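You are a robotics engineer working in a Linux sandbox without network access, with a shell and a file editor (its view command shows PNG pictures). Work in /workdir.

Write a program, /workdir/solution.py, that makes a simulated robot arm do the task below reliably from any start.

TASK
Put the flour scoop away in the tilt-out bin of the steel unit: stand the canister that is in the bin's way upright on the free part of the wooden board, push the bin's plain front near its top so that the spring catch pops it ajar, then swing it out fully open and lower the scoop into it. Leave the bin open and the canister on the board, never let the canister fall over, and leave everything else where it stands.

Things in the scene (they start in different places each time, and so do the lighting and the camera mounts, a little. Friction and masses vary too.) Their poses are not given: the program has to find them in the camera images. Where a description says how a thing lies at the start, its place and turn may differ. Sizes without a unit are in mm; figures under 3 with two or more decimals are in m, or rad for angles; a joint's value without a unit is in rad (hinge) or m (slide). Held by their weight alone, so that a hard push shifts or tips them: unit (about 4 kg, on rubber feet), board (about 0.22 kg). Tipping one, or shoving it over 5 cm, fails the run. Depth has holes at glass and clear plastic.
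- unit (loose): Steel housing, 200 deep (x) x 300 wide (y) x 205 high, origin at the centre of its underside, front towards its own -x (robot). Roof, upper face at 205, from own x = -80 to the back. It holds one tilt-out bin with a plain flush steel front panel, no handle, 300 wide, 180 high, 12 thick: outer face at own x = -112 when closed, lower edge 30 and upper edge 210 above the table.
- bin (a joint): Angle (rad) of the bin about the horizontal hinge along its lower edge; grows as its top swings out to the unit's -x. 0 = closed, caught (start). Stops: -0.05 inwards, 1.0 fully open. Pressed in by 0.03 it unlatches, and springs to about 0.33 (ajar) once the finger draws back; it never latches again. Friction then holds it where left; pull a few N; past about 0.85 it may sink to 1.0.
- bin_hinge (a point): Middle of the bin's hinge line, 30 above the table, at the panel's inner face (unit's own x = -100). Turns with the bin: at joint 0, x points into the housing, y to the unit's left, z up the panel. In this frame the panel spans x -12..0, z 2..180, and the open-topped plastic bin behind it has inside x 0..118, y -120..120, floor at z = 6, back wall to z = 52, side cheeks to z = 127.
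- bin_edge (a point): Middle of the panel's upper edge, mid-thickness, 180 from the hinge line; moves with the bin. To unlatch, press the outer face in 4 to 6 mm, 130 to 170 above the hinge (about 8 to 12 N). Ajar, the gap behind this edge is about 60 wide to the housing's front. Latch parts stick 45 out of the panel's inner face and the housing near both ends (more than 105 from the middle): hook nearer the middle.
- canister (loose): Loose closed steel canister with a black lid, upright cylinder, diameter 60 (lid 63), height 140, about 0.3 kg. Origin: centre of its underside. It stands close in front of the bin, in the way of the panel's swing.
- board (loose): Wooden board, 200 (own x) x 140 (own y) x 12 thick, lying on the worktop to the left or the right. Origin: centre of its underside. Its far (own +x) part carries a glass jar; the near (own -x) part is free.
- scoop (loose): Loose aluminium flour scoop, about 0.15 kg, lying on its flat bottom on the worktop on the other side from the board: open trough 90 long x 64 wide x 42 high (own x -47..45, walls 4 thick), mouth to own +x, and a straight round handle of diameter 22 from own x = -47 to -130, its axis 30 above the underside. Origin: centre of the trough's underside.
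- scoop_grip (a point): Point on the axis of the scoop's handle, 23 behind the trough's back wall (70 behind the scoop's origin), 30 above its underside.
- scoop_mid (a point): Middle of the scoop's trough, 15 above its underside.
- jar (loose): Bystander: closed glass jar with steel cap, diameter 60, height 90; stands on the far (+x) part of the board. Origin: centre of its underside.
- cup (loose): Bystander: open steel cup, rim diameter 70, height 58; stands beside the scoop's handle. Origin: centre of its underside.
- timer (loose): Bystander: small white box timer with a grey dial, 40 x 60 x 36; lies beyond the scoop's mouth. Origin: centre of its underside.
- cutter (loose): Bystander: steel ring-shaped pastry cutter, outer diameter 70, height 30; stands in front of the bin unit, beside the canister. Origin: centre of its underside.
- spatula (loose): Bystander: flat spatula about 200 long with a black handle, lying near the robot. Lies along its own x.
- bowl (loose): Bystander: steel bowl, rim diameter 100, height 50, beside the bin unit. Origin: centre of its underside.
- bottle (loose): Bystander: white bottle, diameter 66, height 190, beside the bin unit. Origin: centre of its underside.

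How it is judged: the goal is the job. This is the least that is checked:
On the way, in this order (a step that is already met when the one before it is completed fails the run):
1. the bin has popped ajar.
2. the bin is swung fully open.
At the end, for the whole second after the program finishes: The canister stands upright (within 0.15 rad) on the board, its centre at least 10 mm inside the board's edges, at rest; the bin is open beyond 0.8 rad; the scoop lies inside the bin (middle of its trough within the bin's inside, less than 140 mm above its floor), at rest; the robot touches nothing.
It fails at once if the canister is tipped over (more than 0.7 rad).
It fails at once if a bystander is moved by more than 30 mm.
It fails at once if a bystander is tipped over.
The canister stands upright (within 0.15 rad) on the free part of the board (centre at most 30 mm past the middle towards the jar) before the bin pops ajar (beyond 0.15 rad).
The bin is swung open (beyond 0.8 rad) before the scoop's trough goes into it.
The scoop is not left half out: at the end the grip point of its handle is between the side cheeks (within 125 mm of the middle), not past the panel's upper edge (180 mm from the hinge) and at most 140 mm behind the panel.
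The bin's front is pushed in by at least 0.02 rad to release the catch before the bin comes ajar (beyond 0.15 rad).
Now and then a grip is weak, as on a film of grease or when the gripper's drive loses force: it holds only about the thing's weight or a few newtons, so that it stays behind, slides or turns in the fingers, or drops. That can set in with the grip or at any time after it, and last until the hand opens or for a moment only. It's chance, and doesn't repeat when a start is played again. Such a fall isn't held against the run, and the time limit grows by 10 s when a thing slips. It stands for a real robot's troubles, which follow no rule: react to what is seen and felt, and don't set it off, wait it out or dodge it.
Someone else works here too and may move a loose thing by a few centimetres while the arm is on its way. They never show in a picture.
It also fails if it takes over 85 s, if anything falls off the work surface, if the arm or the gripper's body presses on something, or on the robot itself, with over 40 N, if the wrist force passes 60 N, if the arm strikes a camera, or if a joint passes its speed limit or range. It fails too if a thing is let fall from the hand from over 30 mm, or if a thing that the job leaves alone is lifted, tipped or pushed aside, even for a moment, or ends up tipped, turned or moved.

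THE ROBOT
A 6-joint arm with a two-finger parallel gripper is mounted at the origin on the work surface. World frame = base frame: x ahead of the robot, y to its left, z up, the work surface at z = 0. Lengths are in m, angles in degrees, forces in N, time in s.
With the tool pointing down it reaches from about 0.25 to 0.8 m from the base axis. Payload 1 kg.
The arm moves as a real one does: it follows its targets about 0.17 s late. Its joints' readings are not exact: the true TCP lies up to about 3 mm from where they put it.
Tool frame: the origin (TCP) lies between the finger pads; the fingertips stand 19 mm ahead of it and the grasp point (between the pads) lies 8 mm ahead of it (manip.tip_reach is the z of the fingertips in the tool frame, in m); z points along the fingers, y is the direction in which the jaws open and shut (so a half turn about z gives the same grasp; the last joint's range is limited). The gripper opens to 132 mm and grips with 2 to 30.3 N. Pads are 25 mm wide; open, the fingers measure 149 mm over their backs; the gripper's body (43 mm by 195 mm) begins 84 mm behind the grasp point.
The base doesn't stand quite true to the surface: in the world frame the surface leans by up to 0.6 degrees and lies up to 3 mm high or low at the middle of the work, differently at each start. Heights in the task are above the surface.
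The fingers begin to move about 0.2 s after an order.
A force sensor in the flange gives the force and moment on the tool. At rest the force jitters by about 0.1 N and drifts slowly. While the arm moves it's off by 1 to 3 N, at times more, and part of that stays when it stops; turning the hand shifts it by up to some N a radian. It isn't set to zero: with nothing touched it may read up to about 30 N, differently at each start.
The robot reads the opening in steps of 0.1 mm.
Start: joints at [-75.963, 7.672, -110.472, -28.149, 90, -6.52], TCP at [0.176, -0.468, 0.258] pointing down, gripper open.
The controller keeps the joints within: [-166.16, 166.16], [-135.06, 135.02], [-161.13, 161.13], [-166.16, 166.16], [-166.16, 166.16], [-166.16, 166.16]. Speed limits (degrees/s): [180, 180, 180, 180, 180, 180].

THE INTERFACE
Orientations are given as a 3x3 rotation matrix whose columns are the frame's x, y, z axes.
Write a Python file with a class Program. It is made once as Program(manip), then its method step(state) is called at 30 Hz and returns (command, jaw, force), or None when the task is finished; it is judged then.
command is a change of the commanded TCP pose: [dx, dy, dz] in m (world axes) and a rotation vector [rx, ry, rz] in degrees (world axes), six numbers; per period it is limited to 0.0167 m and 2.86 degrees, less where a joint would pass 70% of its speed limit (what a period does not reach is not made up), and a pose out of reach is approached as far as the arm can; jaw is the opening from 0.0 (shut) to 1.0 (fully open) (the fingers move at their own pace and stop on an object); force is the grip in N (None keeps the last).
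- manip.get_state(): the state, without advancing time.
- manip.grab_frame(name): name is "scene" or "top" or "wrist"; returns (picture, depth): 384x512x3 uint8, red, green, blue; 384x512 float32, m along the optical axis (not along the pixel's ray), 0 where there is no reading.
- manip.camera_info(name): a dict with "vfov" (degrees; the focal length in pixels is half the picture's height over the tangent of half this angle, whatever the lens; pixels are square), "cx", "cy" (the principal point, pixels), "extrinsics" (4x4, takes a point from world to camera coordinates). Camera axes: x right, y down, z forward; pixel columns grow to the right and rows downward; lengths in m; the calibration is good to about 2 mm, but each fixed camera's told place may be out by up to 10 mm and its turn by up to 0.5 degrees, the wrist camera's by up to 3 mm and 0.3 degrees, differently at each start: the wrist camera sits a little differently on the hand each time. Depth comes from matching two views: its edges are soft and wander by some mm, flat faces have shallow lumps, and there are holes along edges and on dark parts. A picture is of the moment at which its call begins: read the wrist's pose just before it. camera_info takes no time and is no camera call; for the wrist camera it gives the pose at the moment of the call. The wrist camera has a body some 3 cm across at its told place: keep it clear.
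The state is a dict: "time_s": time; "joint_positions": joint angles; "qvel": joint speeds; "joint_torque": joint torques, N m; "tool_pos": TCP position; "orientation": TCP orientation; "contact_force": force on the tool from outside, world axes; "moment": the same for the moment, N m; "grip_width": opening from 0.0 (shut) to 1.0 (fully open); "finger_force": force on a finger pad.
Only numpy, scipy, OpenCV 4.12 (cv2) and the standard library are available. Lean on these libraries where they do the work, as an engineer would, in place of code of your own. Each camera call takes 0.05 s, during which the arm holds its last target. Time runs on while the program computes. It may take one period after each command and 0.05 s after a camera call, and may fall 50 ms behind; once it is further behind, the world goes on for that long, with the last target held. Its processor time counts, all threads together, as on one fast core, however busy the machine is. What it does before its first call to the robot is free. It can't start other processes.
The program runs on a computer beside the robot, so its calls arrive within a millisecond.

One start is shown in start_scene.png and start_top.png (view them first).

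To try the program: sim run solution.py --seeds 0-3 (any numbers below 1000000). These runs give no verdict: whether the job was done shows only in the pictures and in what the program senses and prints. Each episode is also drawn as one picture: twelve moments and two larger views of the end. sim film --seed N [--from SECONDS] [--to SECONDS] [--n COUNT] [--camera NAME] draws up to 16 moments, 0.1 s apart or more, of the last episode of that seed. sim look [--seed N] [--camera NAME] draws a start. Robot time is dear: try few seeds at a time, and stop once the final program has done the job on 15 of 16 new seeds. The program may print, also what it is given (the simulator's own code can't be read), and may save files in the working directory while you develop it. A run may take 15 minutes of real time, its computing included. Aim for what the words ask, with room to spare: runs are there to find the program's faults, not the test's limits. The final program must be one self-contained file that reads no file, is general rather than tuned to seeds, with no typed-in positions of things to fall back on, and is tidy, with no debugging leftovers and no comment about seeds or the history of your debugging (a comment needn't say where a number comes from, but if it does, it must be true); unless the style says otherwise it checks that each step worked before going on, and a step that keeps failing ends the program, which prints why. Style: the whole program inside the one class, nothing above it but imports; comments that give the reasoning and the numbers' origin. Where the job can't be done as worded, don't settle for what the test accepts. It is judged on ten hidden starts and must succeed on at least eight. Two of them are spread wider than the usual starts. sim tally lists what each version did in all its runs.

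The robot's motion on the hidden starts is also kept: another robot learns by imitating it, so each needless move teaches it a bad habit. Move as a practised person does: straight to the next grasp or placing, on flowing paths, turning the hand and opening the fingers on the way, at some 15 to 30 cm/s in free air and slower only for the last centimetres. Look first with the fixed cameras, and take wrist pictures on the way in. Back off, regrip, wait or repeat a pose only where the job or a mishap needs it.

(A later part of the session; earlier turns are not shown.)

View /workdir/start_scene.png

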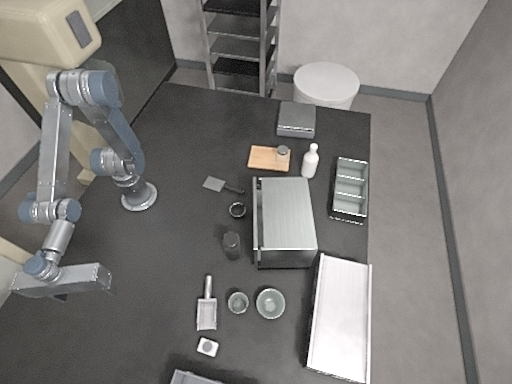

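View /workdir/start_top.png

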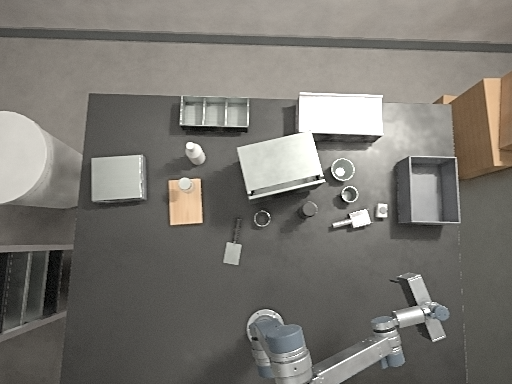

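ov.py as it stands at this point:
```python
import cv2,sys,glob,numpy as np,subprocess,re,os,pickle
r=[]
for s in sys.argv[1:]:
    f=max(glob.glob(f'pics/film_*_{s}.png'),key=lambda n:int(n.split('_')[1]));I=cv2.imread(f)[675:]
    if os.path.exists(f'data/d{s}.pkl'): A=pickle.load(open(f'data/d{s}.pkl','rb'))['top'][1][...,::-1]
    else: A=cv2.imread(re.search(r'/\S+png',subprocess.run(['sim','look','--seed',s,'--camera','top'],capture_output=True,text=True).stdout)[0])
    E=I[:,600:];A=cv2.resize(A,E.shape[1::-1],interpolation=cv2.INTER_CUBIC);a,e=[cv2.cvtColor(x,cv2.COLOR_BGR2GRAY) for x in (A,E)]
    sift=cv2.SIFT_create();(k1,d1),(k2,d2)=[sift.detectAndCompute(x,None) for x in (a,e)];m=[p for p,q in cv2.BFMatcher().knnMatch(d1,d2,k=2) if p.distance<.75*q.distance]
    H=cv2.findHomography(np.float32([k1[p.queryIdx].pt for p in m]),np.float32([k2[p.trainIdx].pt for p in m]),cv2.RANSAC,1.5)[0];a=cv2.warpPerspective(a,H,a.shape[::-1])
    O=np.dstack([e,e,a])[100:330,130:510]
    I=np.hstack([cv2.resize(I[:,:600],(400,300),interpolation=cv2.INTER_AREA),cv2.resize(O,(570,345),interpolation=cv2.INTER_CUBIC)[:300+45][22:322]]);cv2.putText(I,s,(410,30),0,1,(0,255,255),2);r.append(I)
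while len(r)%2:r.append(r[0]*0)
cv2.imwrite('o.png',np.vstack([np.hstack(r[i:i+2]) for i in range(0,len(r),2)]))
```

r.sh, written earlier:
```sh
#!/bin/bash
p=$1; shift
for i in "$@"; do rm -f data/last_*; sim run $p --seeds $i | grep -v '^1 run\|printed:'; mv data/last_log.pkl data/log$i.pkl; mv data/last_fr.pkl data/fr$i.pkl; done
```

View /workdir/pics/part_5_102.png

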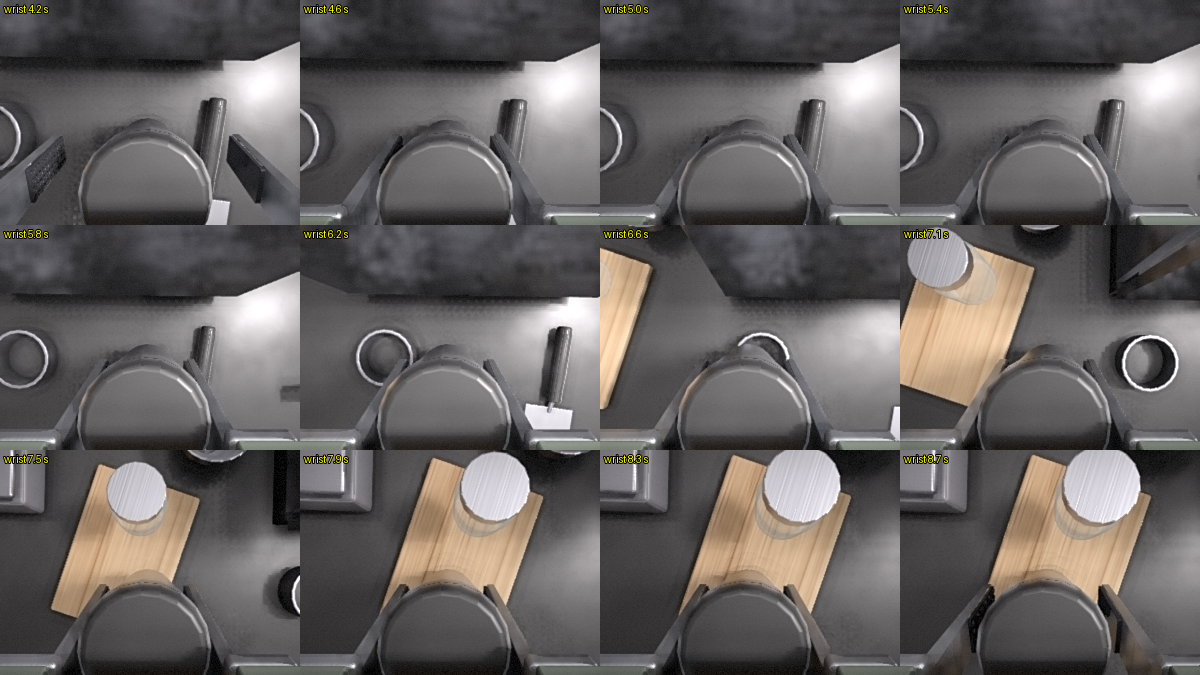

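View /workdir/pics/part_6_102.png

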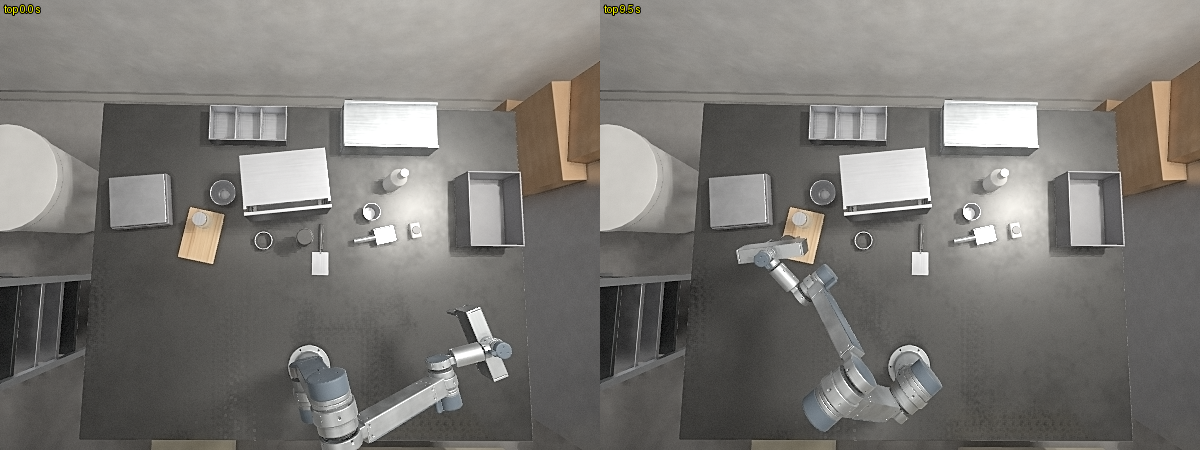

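```bash
cd /workdir && ./r.sh dev.py 102; python3 - <<'EOF'
import pickle,glob,numpy as np
for f in ['data/log102.pkl']+sorted(glob.glob('data/log[0-9].pkl')):
    log,ev=pickle.load(open(f,'rb'))
    i=next(k for k,l in enumerate(log) if 'put_canister' in l[3])
    print(f,[ (round(l[0]['grip_width']*132,1),round(l[0]['finger_force'],1)) for l in log[i-4:i+6]], round(log[i][0]['time_s'],2))
EOF
```

```text
seed 102: ran (24.32 s, 0.22 s of it while the program computed)
  peaks (forces smoothed over 0.04 s; joint_speed as a share of its limit): {'wrist_N': 11.84, 'joint_speed': 0.26}
      8.3 s: the canister is on the board
     14.8 s: the bin stands at 0.98 rad
     23.0 s: the scoop is in the bin
     23.0 s: done
seed 102 drawn, picture: /workdir/pics/film_94_102.png
data/log102.pkl [(77.8, 0.0), (69.8, 0.0), (61.8, 2.0), (59.6, 29.9), (59.6, 29.9), (59.6, 29.9), (59.6, 29.9), (59.6, 29.9), (59.6, 29.9), (59.6, 29.9)] 4.7
data/log0.pkl [(82.6, 0.0), (74.8, 0.0), (66.9, 0.0), (59.3, 19.6), (59.2, 29.9), (59.2, 30.0), (59.2, 30.0), (59.2, 30.0), (59.2, 30.0), (59.2, 29.9)] 4.47
data/log1.pkl [(82.6, 0.0), (74.8, 0.0), (66.9, 0.0), (59.4, 26.4), (59.3, 30.0), (59.3, 29.9), (59.3, 29.9), (59.3, 29.9), (59.3, 30.0), (59.3, 30.0)] 4.38
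data/log2.pkl [(82.6, 0.0), (74.8, 0.0), (66.9, 0.0), (59.7, 31.2), (59.7, 29.9), (59.7, 29.9), (59.7, 29.9), (59.7, 29.9), (59.7, 29.9), (59.7, 29.9)] 3.89
data/log3.pkl [(82.6, 0.0), (74.8, 0.0), (66.9, 0.0), (59.3, 17.9), (59.2, 30.0), (59.2, 30.0), (59.2, 30.0), (59.2, 30.0), (59.3, 14.2), (59.3, 10.2)] 4.25
data/log4.pkl [(82.6, 0.0), (74.8, 0.0), (66.9, 0.0), (59.6, 31.3), (59.6, 30.0), (59.6, 30.0), (59.6, 30.0), (59.6, 30.0), (59.6, 30.0), (59.6, 30.0)] 4.24
data/log5.pkl [(82.6, 0.0), (74.8, 0.0), (66.9, 0.0), (59.3, 21.7), (59.2, 29.9), (59.2, 29.9), (59.2, 29.9), (59.2, 29.9), (59.2, 29.9), (59.2, 29.9)] 4.42
data/log6.pkl [(82.6, 0.0), (74.8, 0.0), (66.9, 0.0), (59.3, 23.2), (59.2, 30.0), (59.2, 30.0), (59.2, 30.0), (59.2, 30.0), (59.2, 30.0), (59.2, 30.1)] 4.57
data/log7.pkl [(82.6, 0.0), (74.8, 0.0), (66.9, 0.0), (59.3, 21.0), (59.2, 29.9), (59.2, 29.9), (59.2, 29.9), (59.2, 29.9), (59.2, 29.9), (59.2, 29.9)] 4.39
data/log8.pkl [(77.8, 0.0), (69.8, 0.0), (61.8, 0.0), (59.3, 30.0), (59.3, 30.0), (59.3, 30.0), (59.3, 30.0), (59.3, 30.0), (59.3, 30.0), (59.3, 30.0)] 4.65
data/log9.pkl [(82.6, 0.0), (74.8, 0.0), (66.9, 0.0), (59.7, 31.7), (59.6, 30.0), (59.6, 30.0), (59.6, 30.0), (59.6, 30.0), (59.6, 30.0), (59.6, 30.0)] 3.97
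```

```bash
cd /workdir && sim run solution.py --seeds 104-109 && python3 ov.py 104 105 106 107 108 109
```

View /workdir/o.png

```text
seed 104: ran (24.57 s, 0.27 s of it while the program computed)
  peaks (forces smoothed over 0.04 s; joint_speed as a share of its limit): {'wrist_N': 11.53, 'joint_speed': 0.22}
  printed:
      7.6 s: the canister is on the board
     14.2 s: the bin stands at 0.98 rad
     23.3 s: the scoop is in the bin
     23.3 s: done
seed 105: ran (24.49 s, 0.21 s of it while the program computed)
  peaks (forces smoothed over 0.04 s; joint_speed as a share of its limit): {'wrist_N': 11.47, 'joint_speed': 0.3}
  printed:
      8.1 s: the canister is on the board
     14.3 s: the bin stands at 0.97 rad
     23.2 s: the scoop is in the bin
     23.2 s: done
seed 106: ran (25.76 s, 0.28 s of it while the program computed)
  peaks (forces smoothed over 0.04 s; joint_speed as a share of its limit): {'wrist_N': 11.89, 'joint_speed': 0.5}
  printed:
      8.4 s: the canister is on the board
     15.6 s: the bin stands at 0.97 rad
     24.5 s: the scoop is in the bin
     24.5 s: done
seed 107: ran (24.3 s, 0.22 s of it while the program computed)
  peaks (forces smoothed over 0.04 s; joint_speed as a share of its limit): {'wrist_N': 11.75, 'joint_speed': 0.36}
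  printed:
      7.9 s: the canister is on the board
     14.6 s: the bin stands at 0.98 rad
     23.0 s: the scoop is in the bin
     23.0 s: done
seed 108: ran (23.6 s, 0.18 s of it while the program computed)
  peaks (forces smoothed over 0.04 s; joint_speed as a share of its limit): {'wrist_N': 12.24, 'joint_speed': 0.37}
  printed:
      7.8 s: the canister is on the board
     14.3 s: the bin stands at 1.00 rad
     22.3 s: the scoop is in the bin
     22.3 s: done
seed 109: ran (25.07 s, 0.26 s of it while the program computed)
  peaks (forces smoothed over 0.04 s; joint_speed as a share of its limit): {'wrist_N': 11.87, 'joint_speed': 0.45}
  printed:
      7.9 s: the canister is on the board
     14.1 s: the bin stands at 0.97 rad
     23.8 s: the scoop is in the bin
     23.8 s: done
seed 104 drawn, picture: /workdir/pics/film_100_104.png
seed 105 drawn, picture: /workdir/pics/film_100_105.png
seed 106 drawn, picture: /workdir/pics/film_100_106.png
seed 107 drawn, picture: /workdir/pics/film_100_107.png
seed 108 drawn, picture: /workdir/pics/film_100_108.png
seed 109 drawn, picture: /workdir/pics/film_100_109.png
6 run
```

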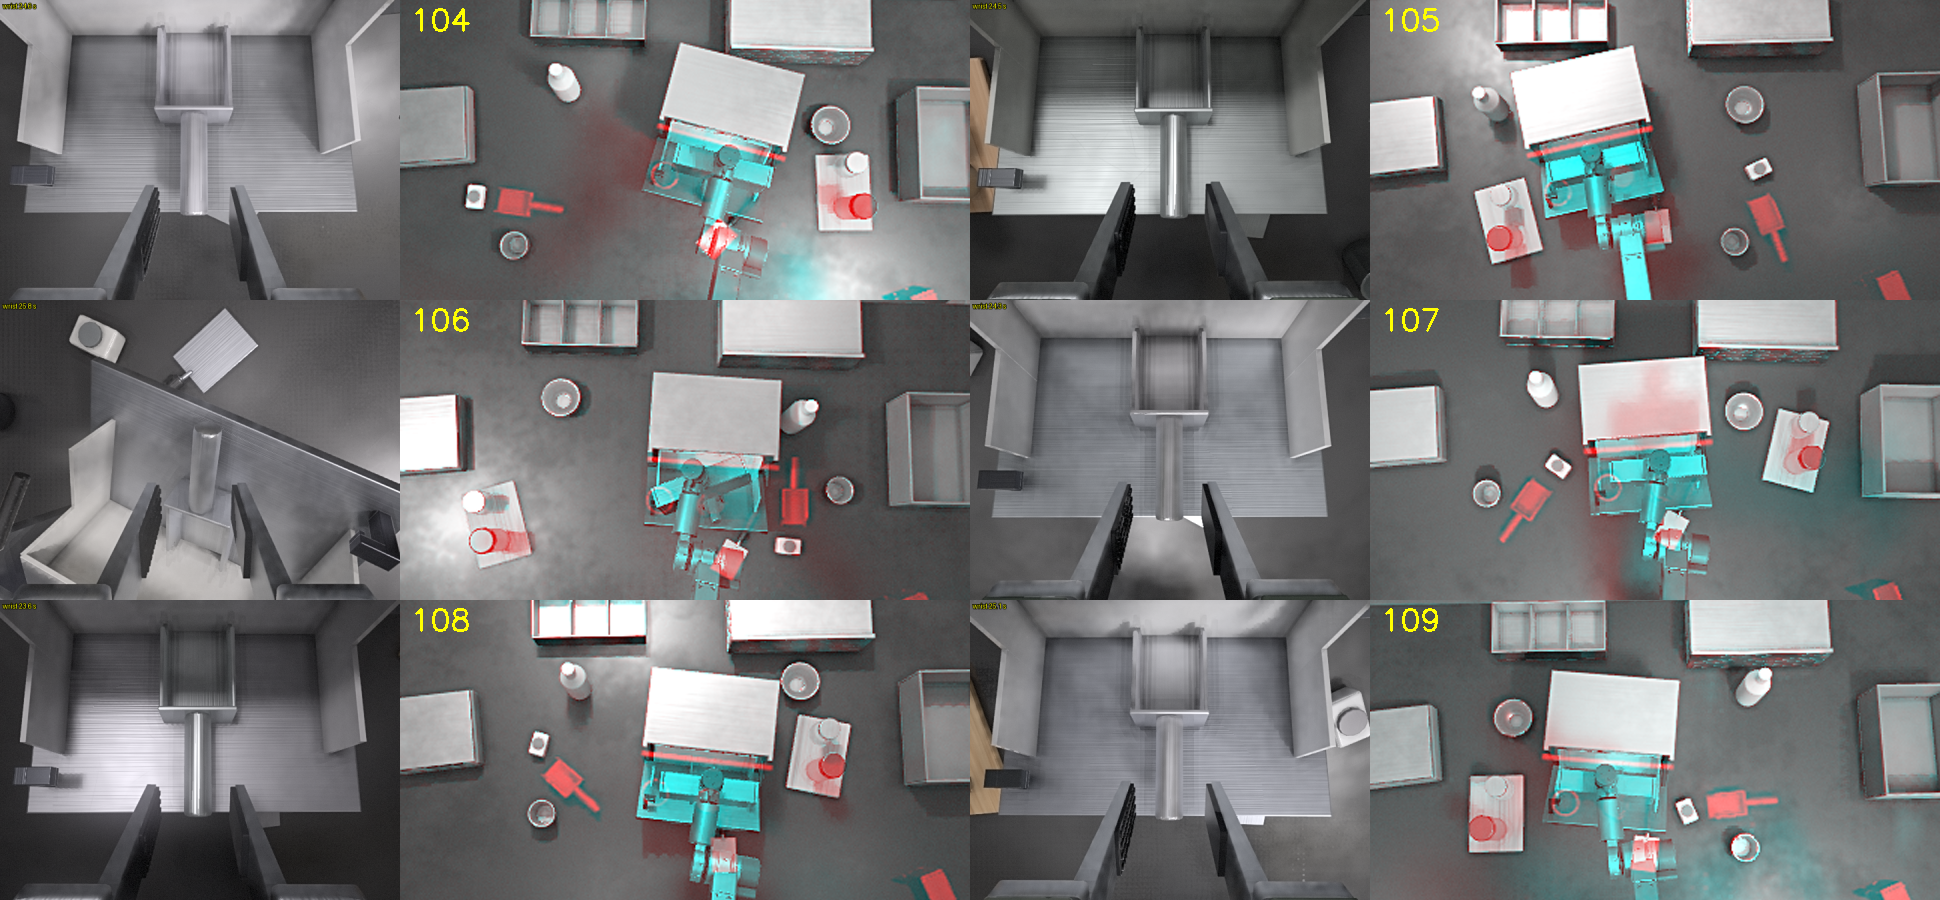

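```bash
cd /workdir && sim run solution.py --seeds 110-115 && python3 ov.py 110 111 112 113 114 115
```

View /workdir/o.png

```text
seed 110: ran (24.83 s, 0.22 s of it while the program computed)
  peaks (forces smoothed over 0.04 s; joint_speed as a share of its limit): {'wrist_N': 11.83, 'joint_speed': 0.4}
  printed:
      7.9 s: the canister is on the board
     14.6 s: the bin stands at 0.98 rad
     23.5 s: the scoop is in the bin
     23.5 s: done
seed 111: ran (24.94 s, 0.26 s of it while the program computed)
  peaks (forces smoothed over 0.04 s; joint_speed as a share of its limit): {'wrist_N': 11.68, 'joint_speed': 0.44}
  printed:
      8.0 s: the canister is on the board
     14.7 s: the bin stands at 0.98 rad
     23.6 s: the scoop is in the bin
     23.6 s: done
seed 112: ran (26.18 s, 0.22 s of it while the program computed)
  peaks (forces smoothed over 0.04 s; joint_speed as a share of its limit): {'wrist_N': 12.31, 'joint_speed': 0.4}
  printed:
      8.2 s: the canister is on the board
     14.5 s: the bin stands at 0.97 rad
     24.9 s: the scoop is in the bin
     24.9 s: done
seed 113: ran (23.66 s, 0.21 s of it while the program computed)
  peaks (forces smoothed over 0.04 s; joint_speed as a share of its limit): {'wrist_N': 11.9, 'joint_speed': 0.3}
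  printed:
      7.2 s: the canister is on the board
     13.5 s: the bin stands at 0.96 rad
     22.4 s: the scoop is in the bin
     22.4 s: done
seed 114: ran (23.19 s, 0.17 s of it while the program computed)
  peaks (forces smoothed over 0.04 s; joint_speed as a share of its limit): {'wrist_N': 12.01, 'joint_speed': 0.28}
  printed:
      6.9 s: the canister is on the board
     13.2 s: the bin stands at 0.99 rad
     21.9 s: the scoop is in the bin
     21.9 s: done
seed 115: ran (24.94 s, 0.28 s of it while the program computed)
  peaks (forces smoothed over 0.04 s; joint_speed as a share of its limit): {'wrist_N': 11.48, 'joint_speed': 0.23}
  printed:
      8.4 s: the canister is on the board
     14.9 s: the bin stands at 0.98 rad
     23.6 s: the scoop is in the bin
     23.6 s: done
seed 110 drawn, picture: /workdir/pics/film_106_110.png
seed 111 drawn, picture: /workdir/pics/film_106_111.png
seed 112 drawn, picture: /workdir/pics/film_106_112.png
seed 113 drawn, picture: /workdir/pics/film_106_113.png
seed 114 drawn, picture: /workdir/pics/film_106_114.png
seed 115 drawn, picture: /workdir/pics/film_106_115.png
6 run
```

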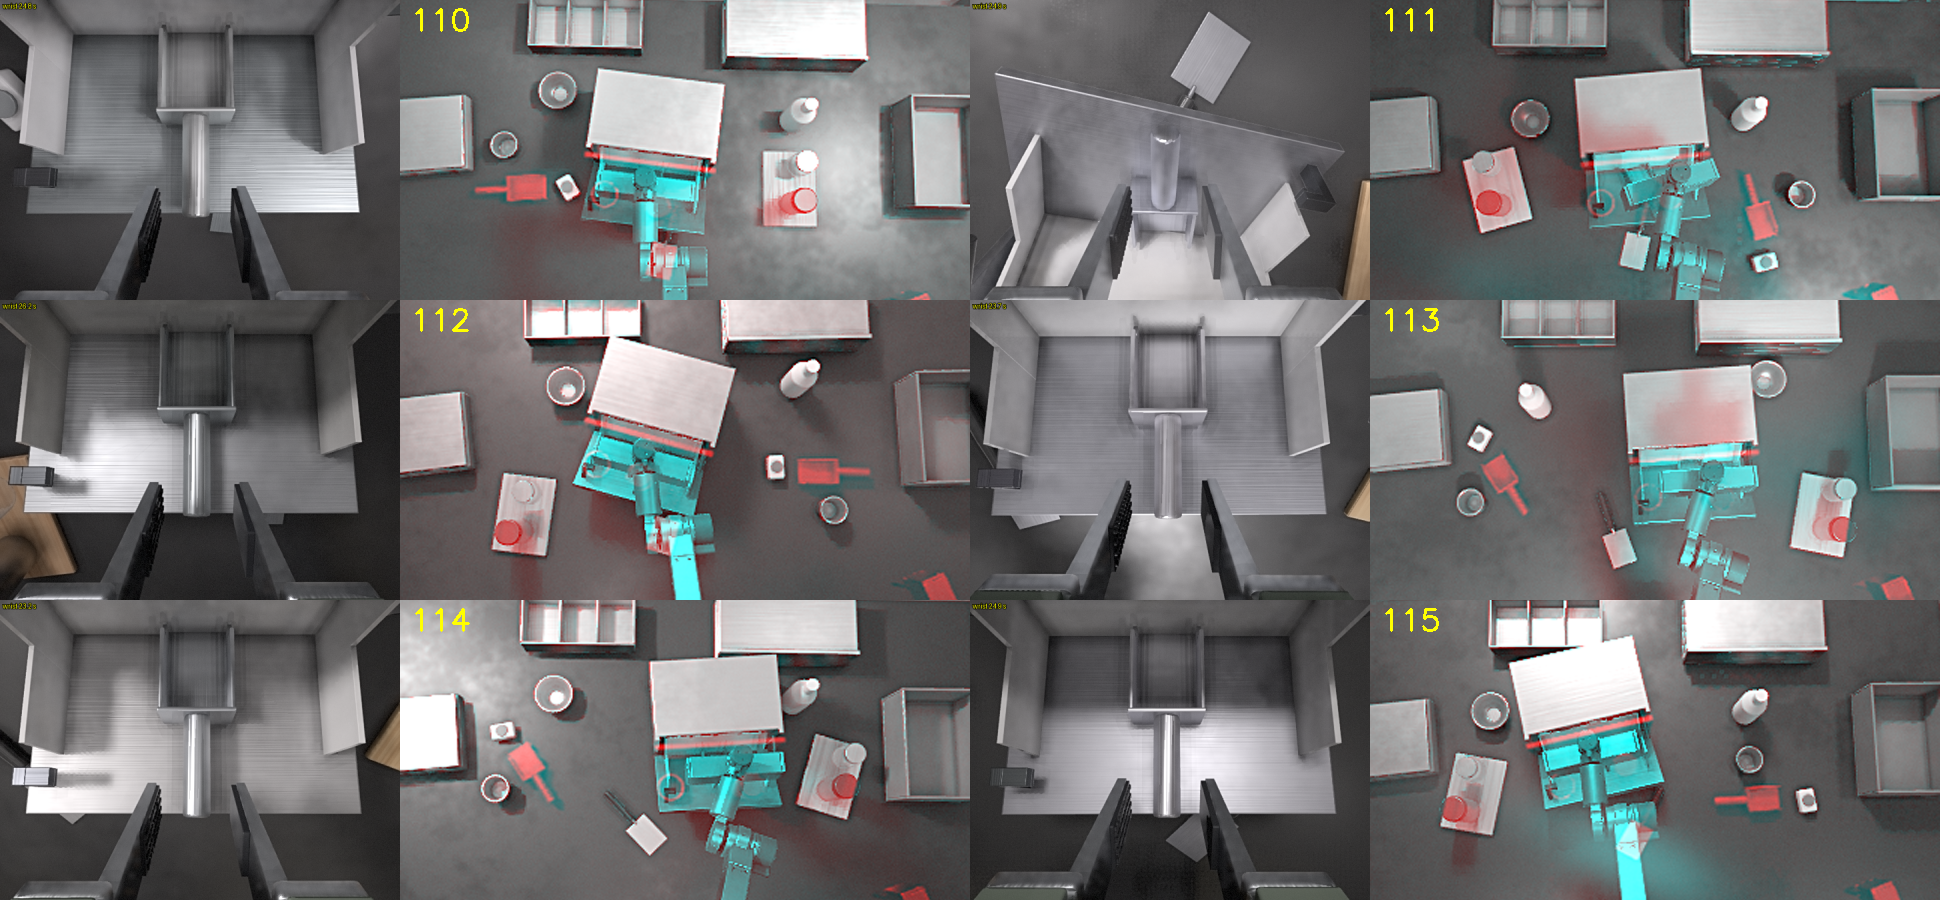

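```bash
cd /workdir && cat > cut.py <<'EOF'
import subprocess,re,cv2,numpy as np
T={100:7.7,101:8.0,102:8.3,103:8.3,104:7.6,105:8.1,106:8.4,107:7.9,108:7.8,109:7.9,110:7.9,111:8.0,112:8.2,113:7.2,114:6.9,115:8.4}
r=[]
for s,t in T.items():
    o=subprocess.run(f'sim film --seed {s} --from 0 --to {t} --n 2 --camera top'.split(),capture_output=True,text=True).stdout
    I=cv2.imread(re.search(r'/\S+png',o)[0],0);a,e=I[:,:600],I[:,600:]
    O=cv2.resize(np.dstack([e,e,a])[170:300,220:400],None,fx=2.6,fy=2.6,interpolation=cv2.INTER_CUBIC);cv2.putText(O,str(s),(5,25),0,.8,(0,255,255),2);r.append(O)
cv2.imwrite('o.png',np.vstack([np.hstack(r[i:i+4]) for i in range(0,16,4)]))
EOF
python3 cut.py; sim tally; grep -n -i "seed\|debug\|TODO" solution.py; head -8 solution.py
```

View /workdir/o.png

View /workdir/pics/film_106_113.png

```text
versions 1-10: 75 runs
version 11, inj.py: 1 runs, on seeds 15; peak wrist force 12 N, highest fall 130 mm, largest shift of a thing to be left alone 0 mm
version 12, inj.py: 1 runs, on seeds 16; peak wrist force 12 N, highest fall 102 mm, largest shift of a thing to be left alone 0 mm
version 13, inj.py: 1 runs, on seeds 17; peak wrist force 11 N, highest fall 98 mm, largest shift of a thing to be left alone 0 mm
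version 14, inj.py: 1 runs, on seeds 19; peak wrist force 12 N, highest fall 1 mm, largest shift of a thing to be left alone 0 mm
version 15, inj.py: 2 runs, on seeds 21; peak wrist force 12 N, highest fall 1 mm, largest shift of a thing to be left alone 0 mm
version 16, inj.py: 1 runs, on seeds 8; peak wrist force 12 N, highest fall 1 mm, largest shift of a thing to be left alone 0 mm
version 17, inj.py: 2 runs, on seeds 22-23; peak wrist force 5 N, highest fall 12 mm, largest shift of a thing to be left alone 30 mm
version 18, inj.py: 1 runs, on seeds 24; peak wrist force 12 N, highest fall 0 mm, largest shift of a thing to be left alone 0 mm
version 19, inj.py: 2 runs, on seeds 22-23; peak wrist force 19 N, highest fall 6 mm, largest shift of a thing to be left alone 92 mm
version 20, inj.py: 2 runs, on seeds 10,28; peak wrist force 12 N, highest fall 14 mm, largest shift of a thing to be left alone 5 mm
version 21, solution.py as it stands: 16 runs, on seeds 100-115; peak wrist force 12 N, highest fall 2 mm, largest shift of a thing to be left alone 3 mm
version 22, dev.py: 1 runs, on seeds 102; peak wrist force 12 N, highest fall 1 mm, largest shift of a thing to be left alone 0 mm
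import cv2
import numpy as np
from scipy.optimize import least_squares
from scipy.spatial.transform import Rotation


class Program:
    """Clears the canister away, pops and opens the tilt-out bin, and lays the scoop in it.
```

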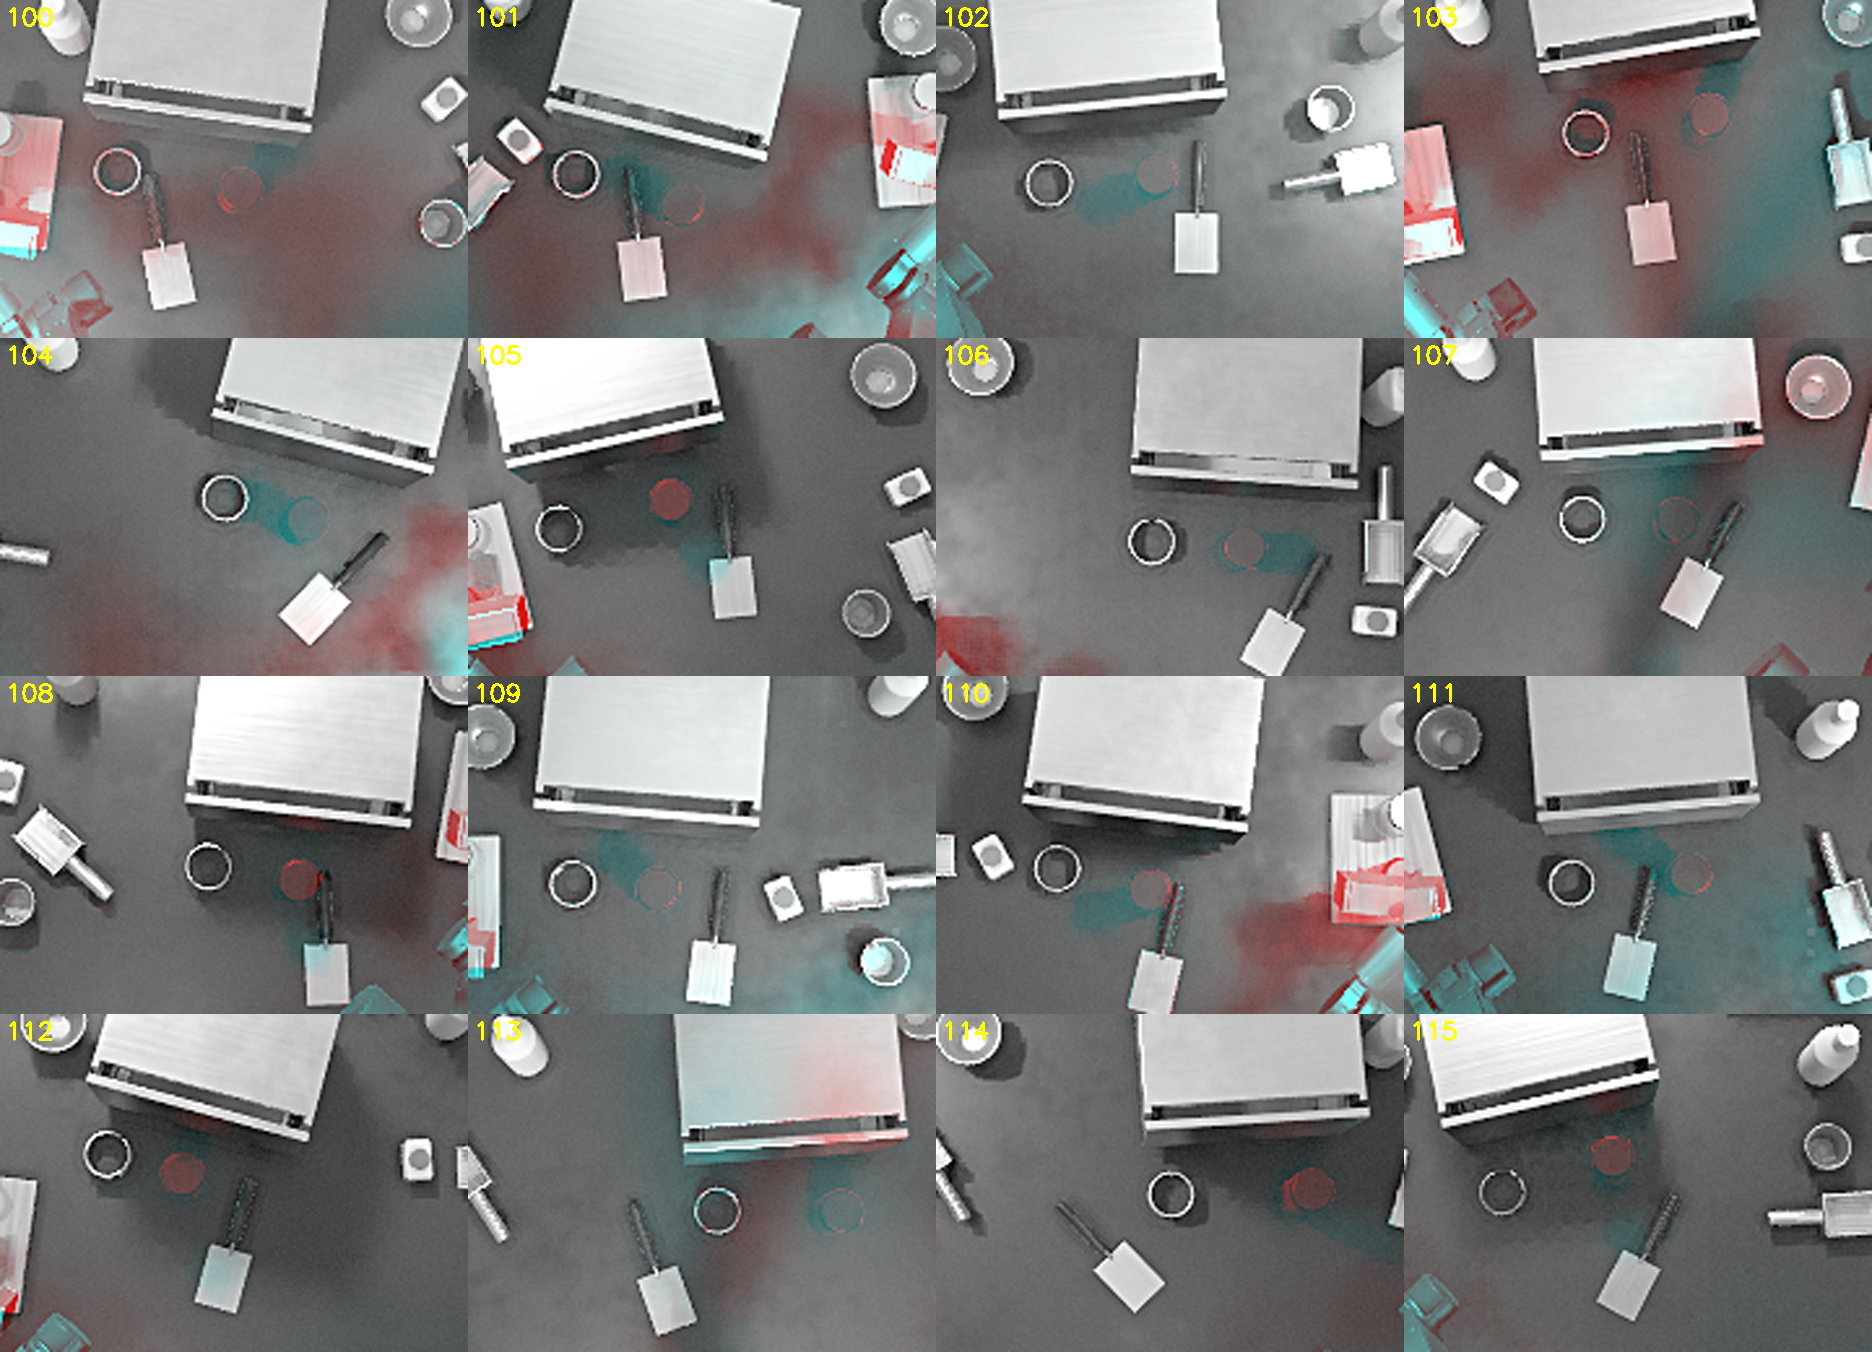

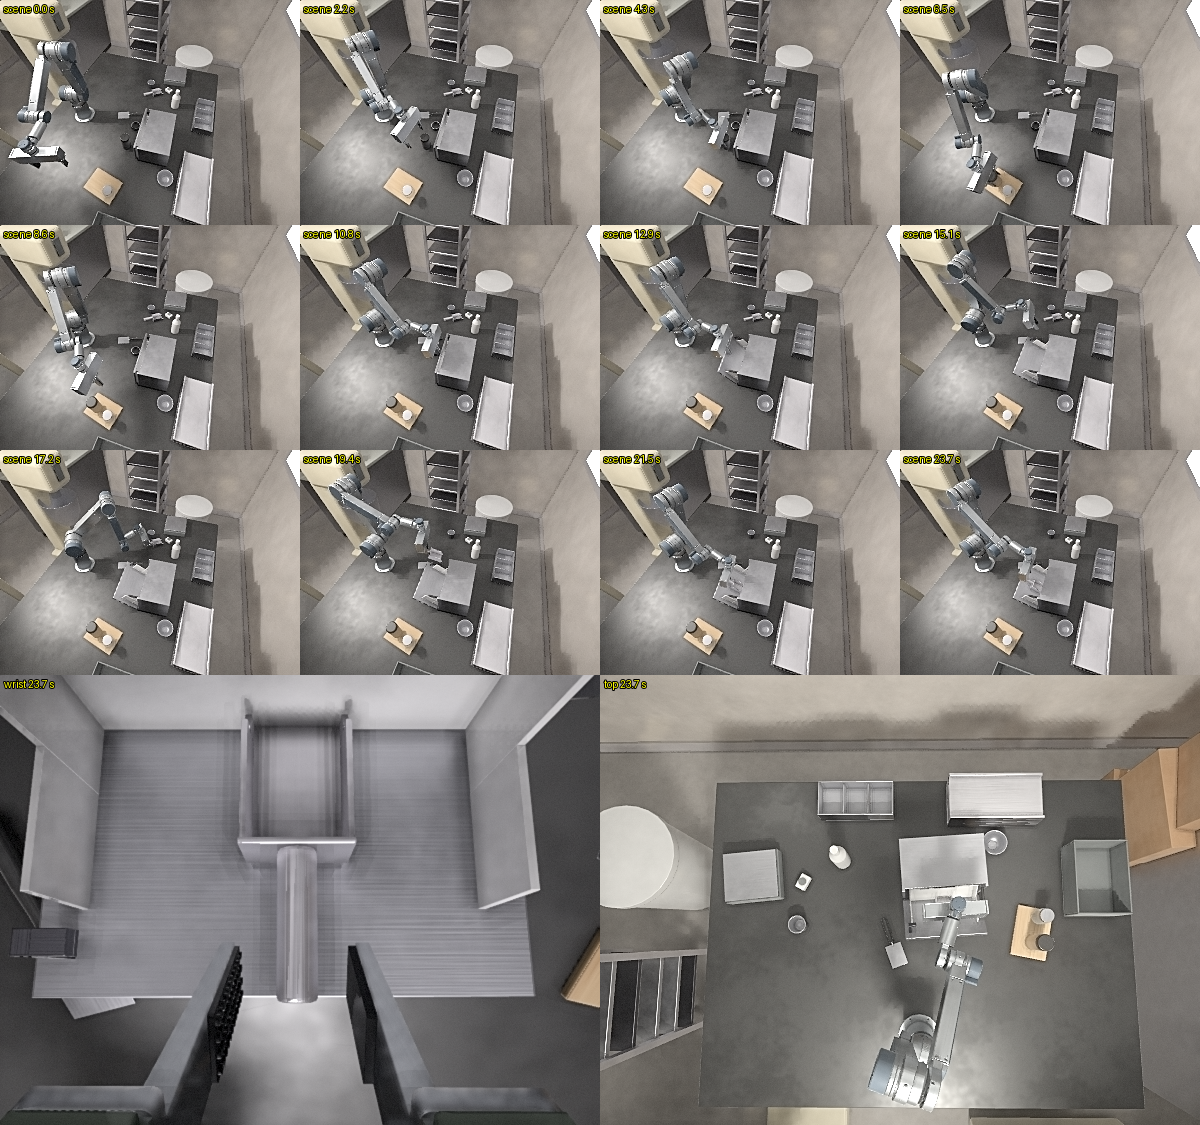

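```bash
cd /workdir && sim tally --help 2>&1 | head; cat > cut2.py <<'EOF'
import subprocess,re,cv2,numpy as np,sys
r=[]
for s,t in ((110,7.9),(113,7.2),(108,7.8),(100,7.7)):
    o=subprocess.run(f'sim film --seed {s} --from 0 --to {t} --n 2 --camera top'.split(),capture_output=True,text=True).stdout
    I=cv2.imread(re.search(r'/\S+png',o)[0],0);a,e=I[:,:600].astype(np.float32),I[:,600:].astype(np.float32)
    hp=lambda x:x-cv2.GaussianBlur(x,(0,0),3)
    d=np.clip(128+3*(hp(e)-hp(a)),0,255).astype(np.uint8)
    r.append(cv2.resize(d[160:300,220:420],None,fx=4.5,fy=4.5,interpolation=cv2.INTER_CUBIC))
cv2.imwrite('o.png',np.vstack([np.hstack(r[:2]),np.hstack(r[2:])]))
EOF
python3 cut2.py
```

View /workdir/o.png

```text
usage: sim tally [-h] [program]

positional arguments:
  program

options:
  -h, --help  show this help message and exit
```

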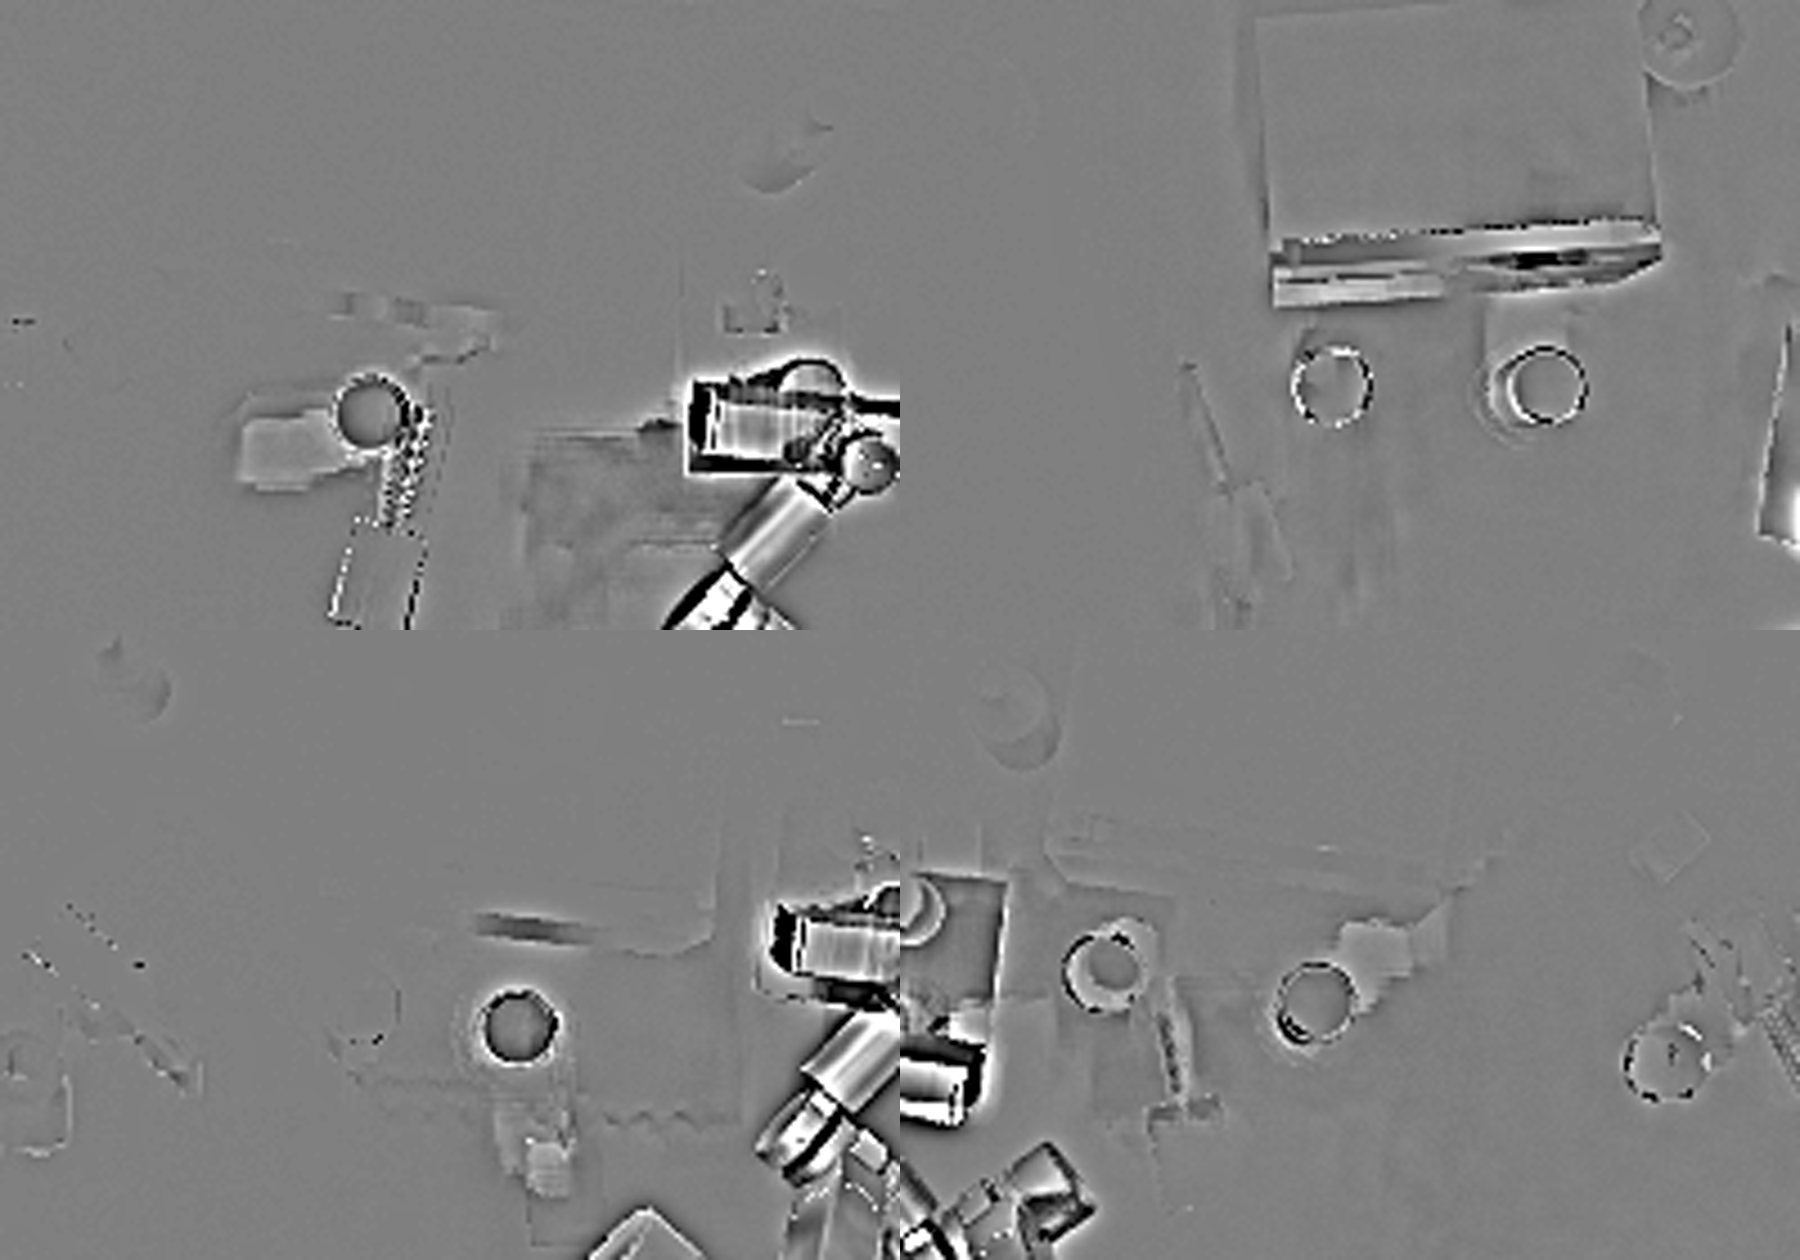

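```bash
cd /workdir && sim film --seed 110 --from 3.5 --to 5.7 --n 12 --camera wrist | tee /tmp/f; cp $(grep -o '/\S*png' /tmp/f) o.png
```

View /workdir/o.png

```text
picture: /workdir/pics/part_27_110.png
```

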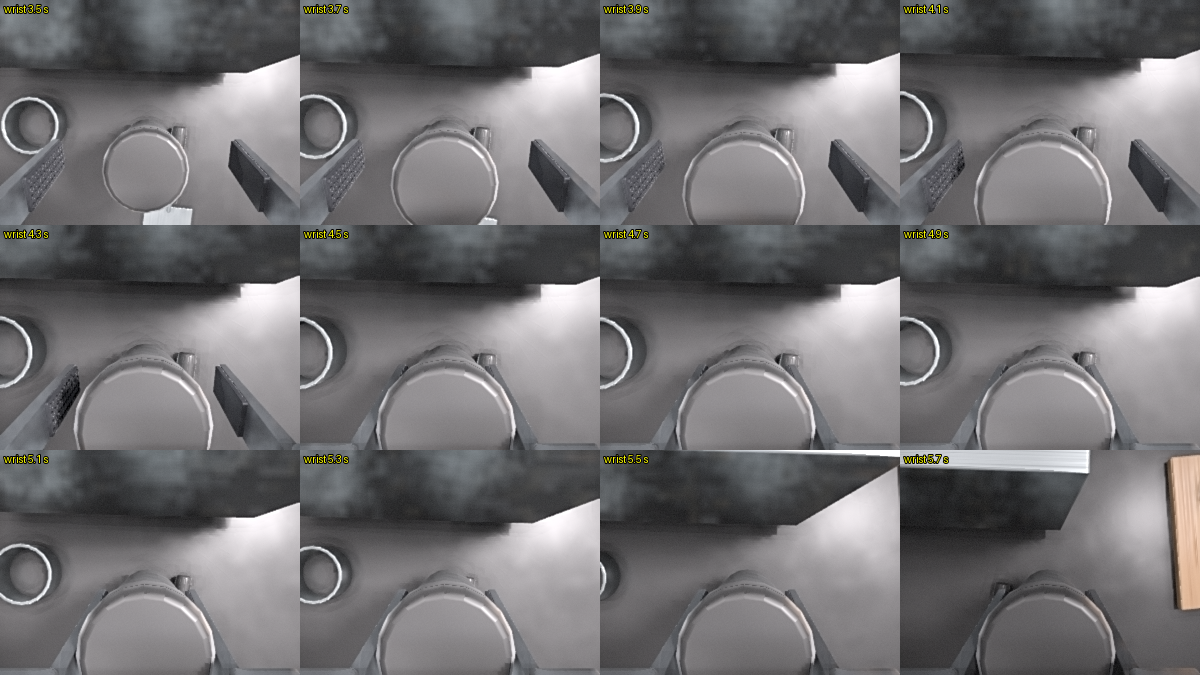

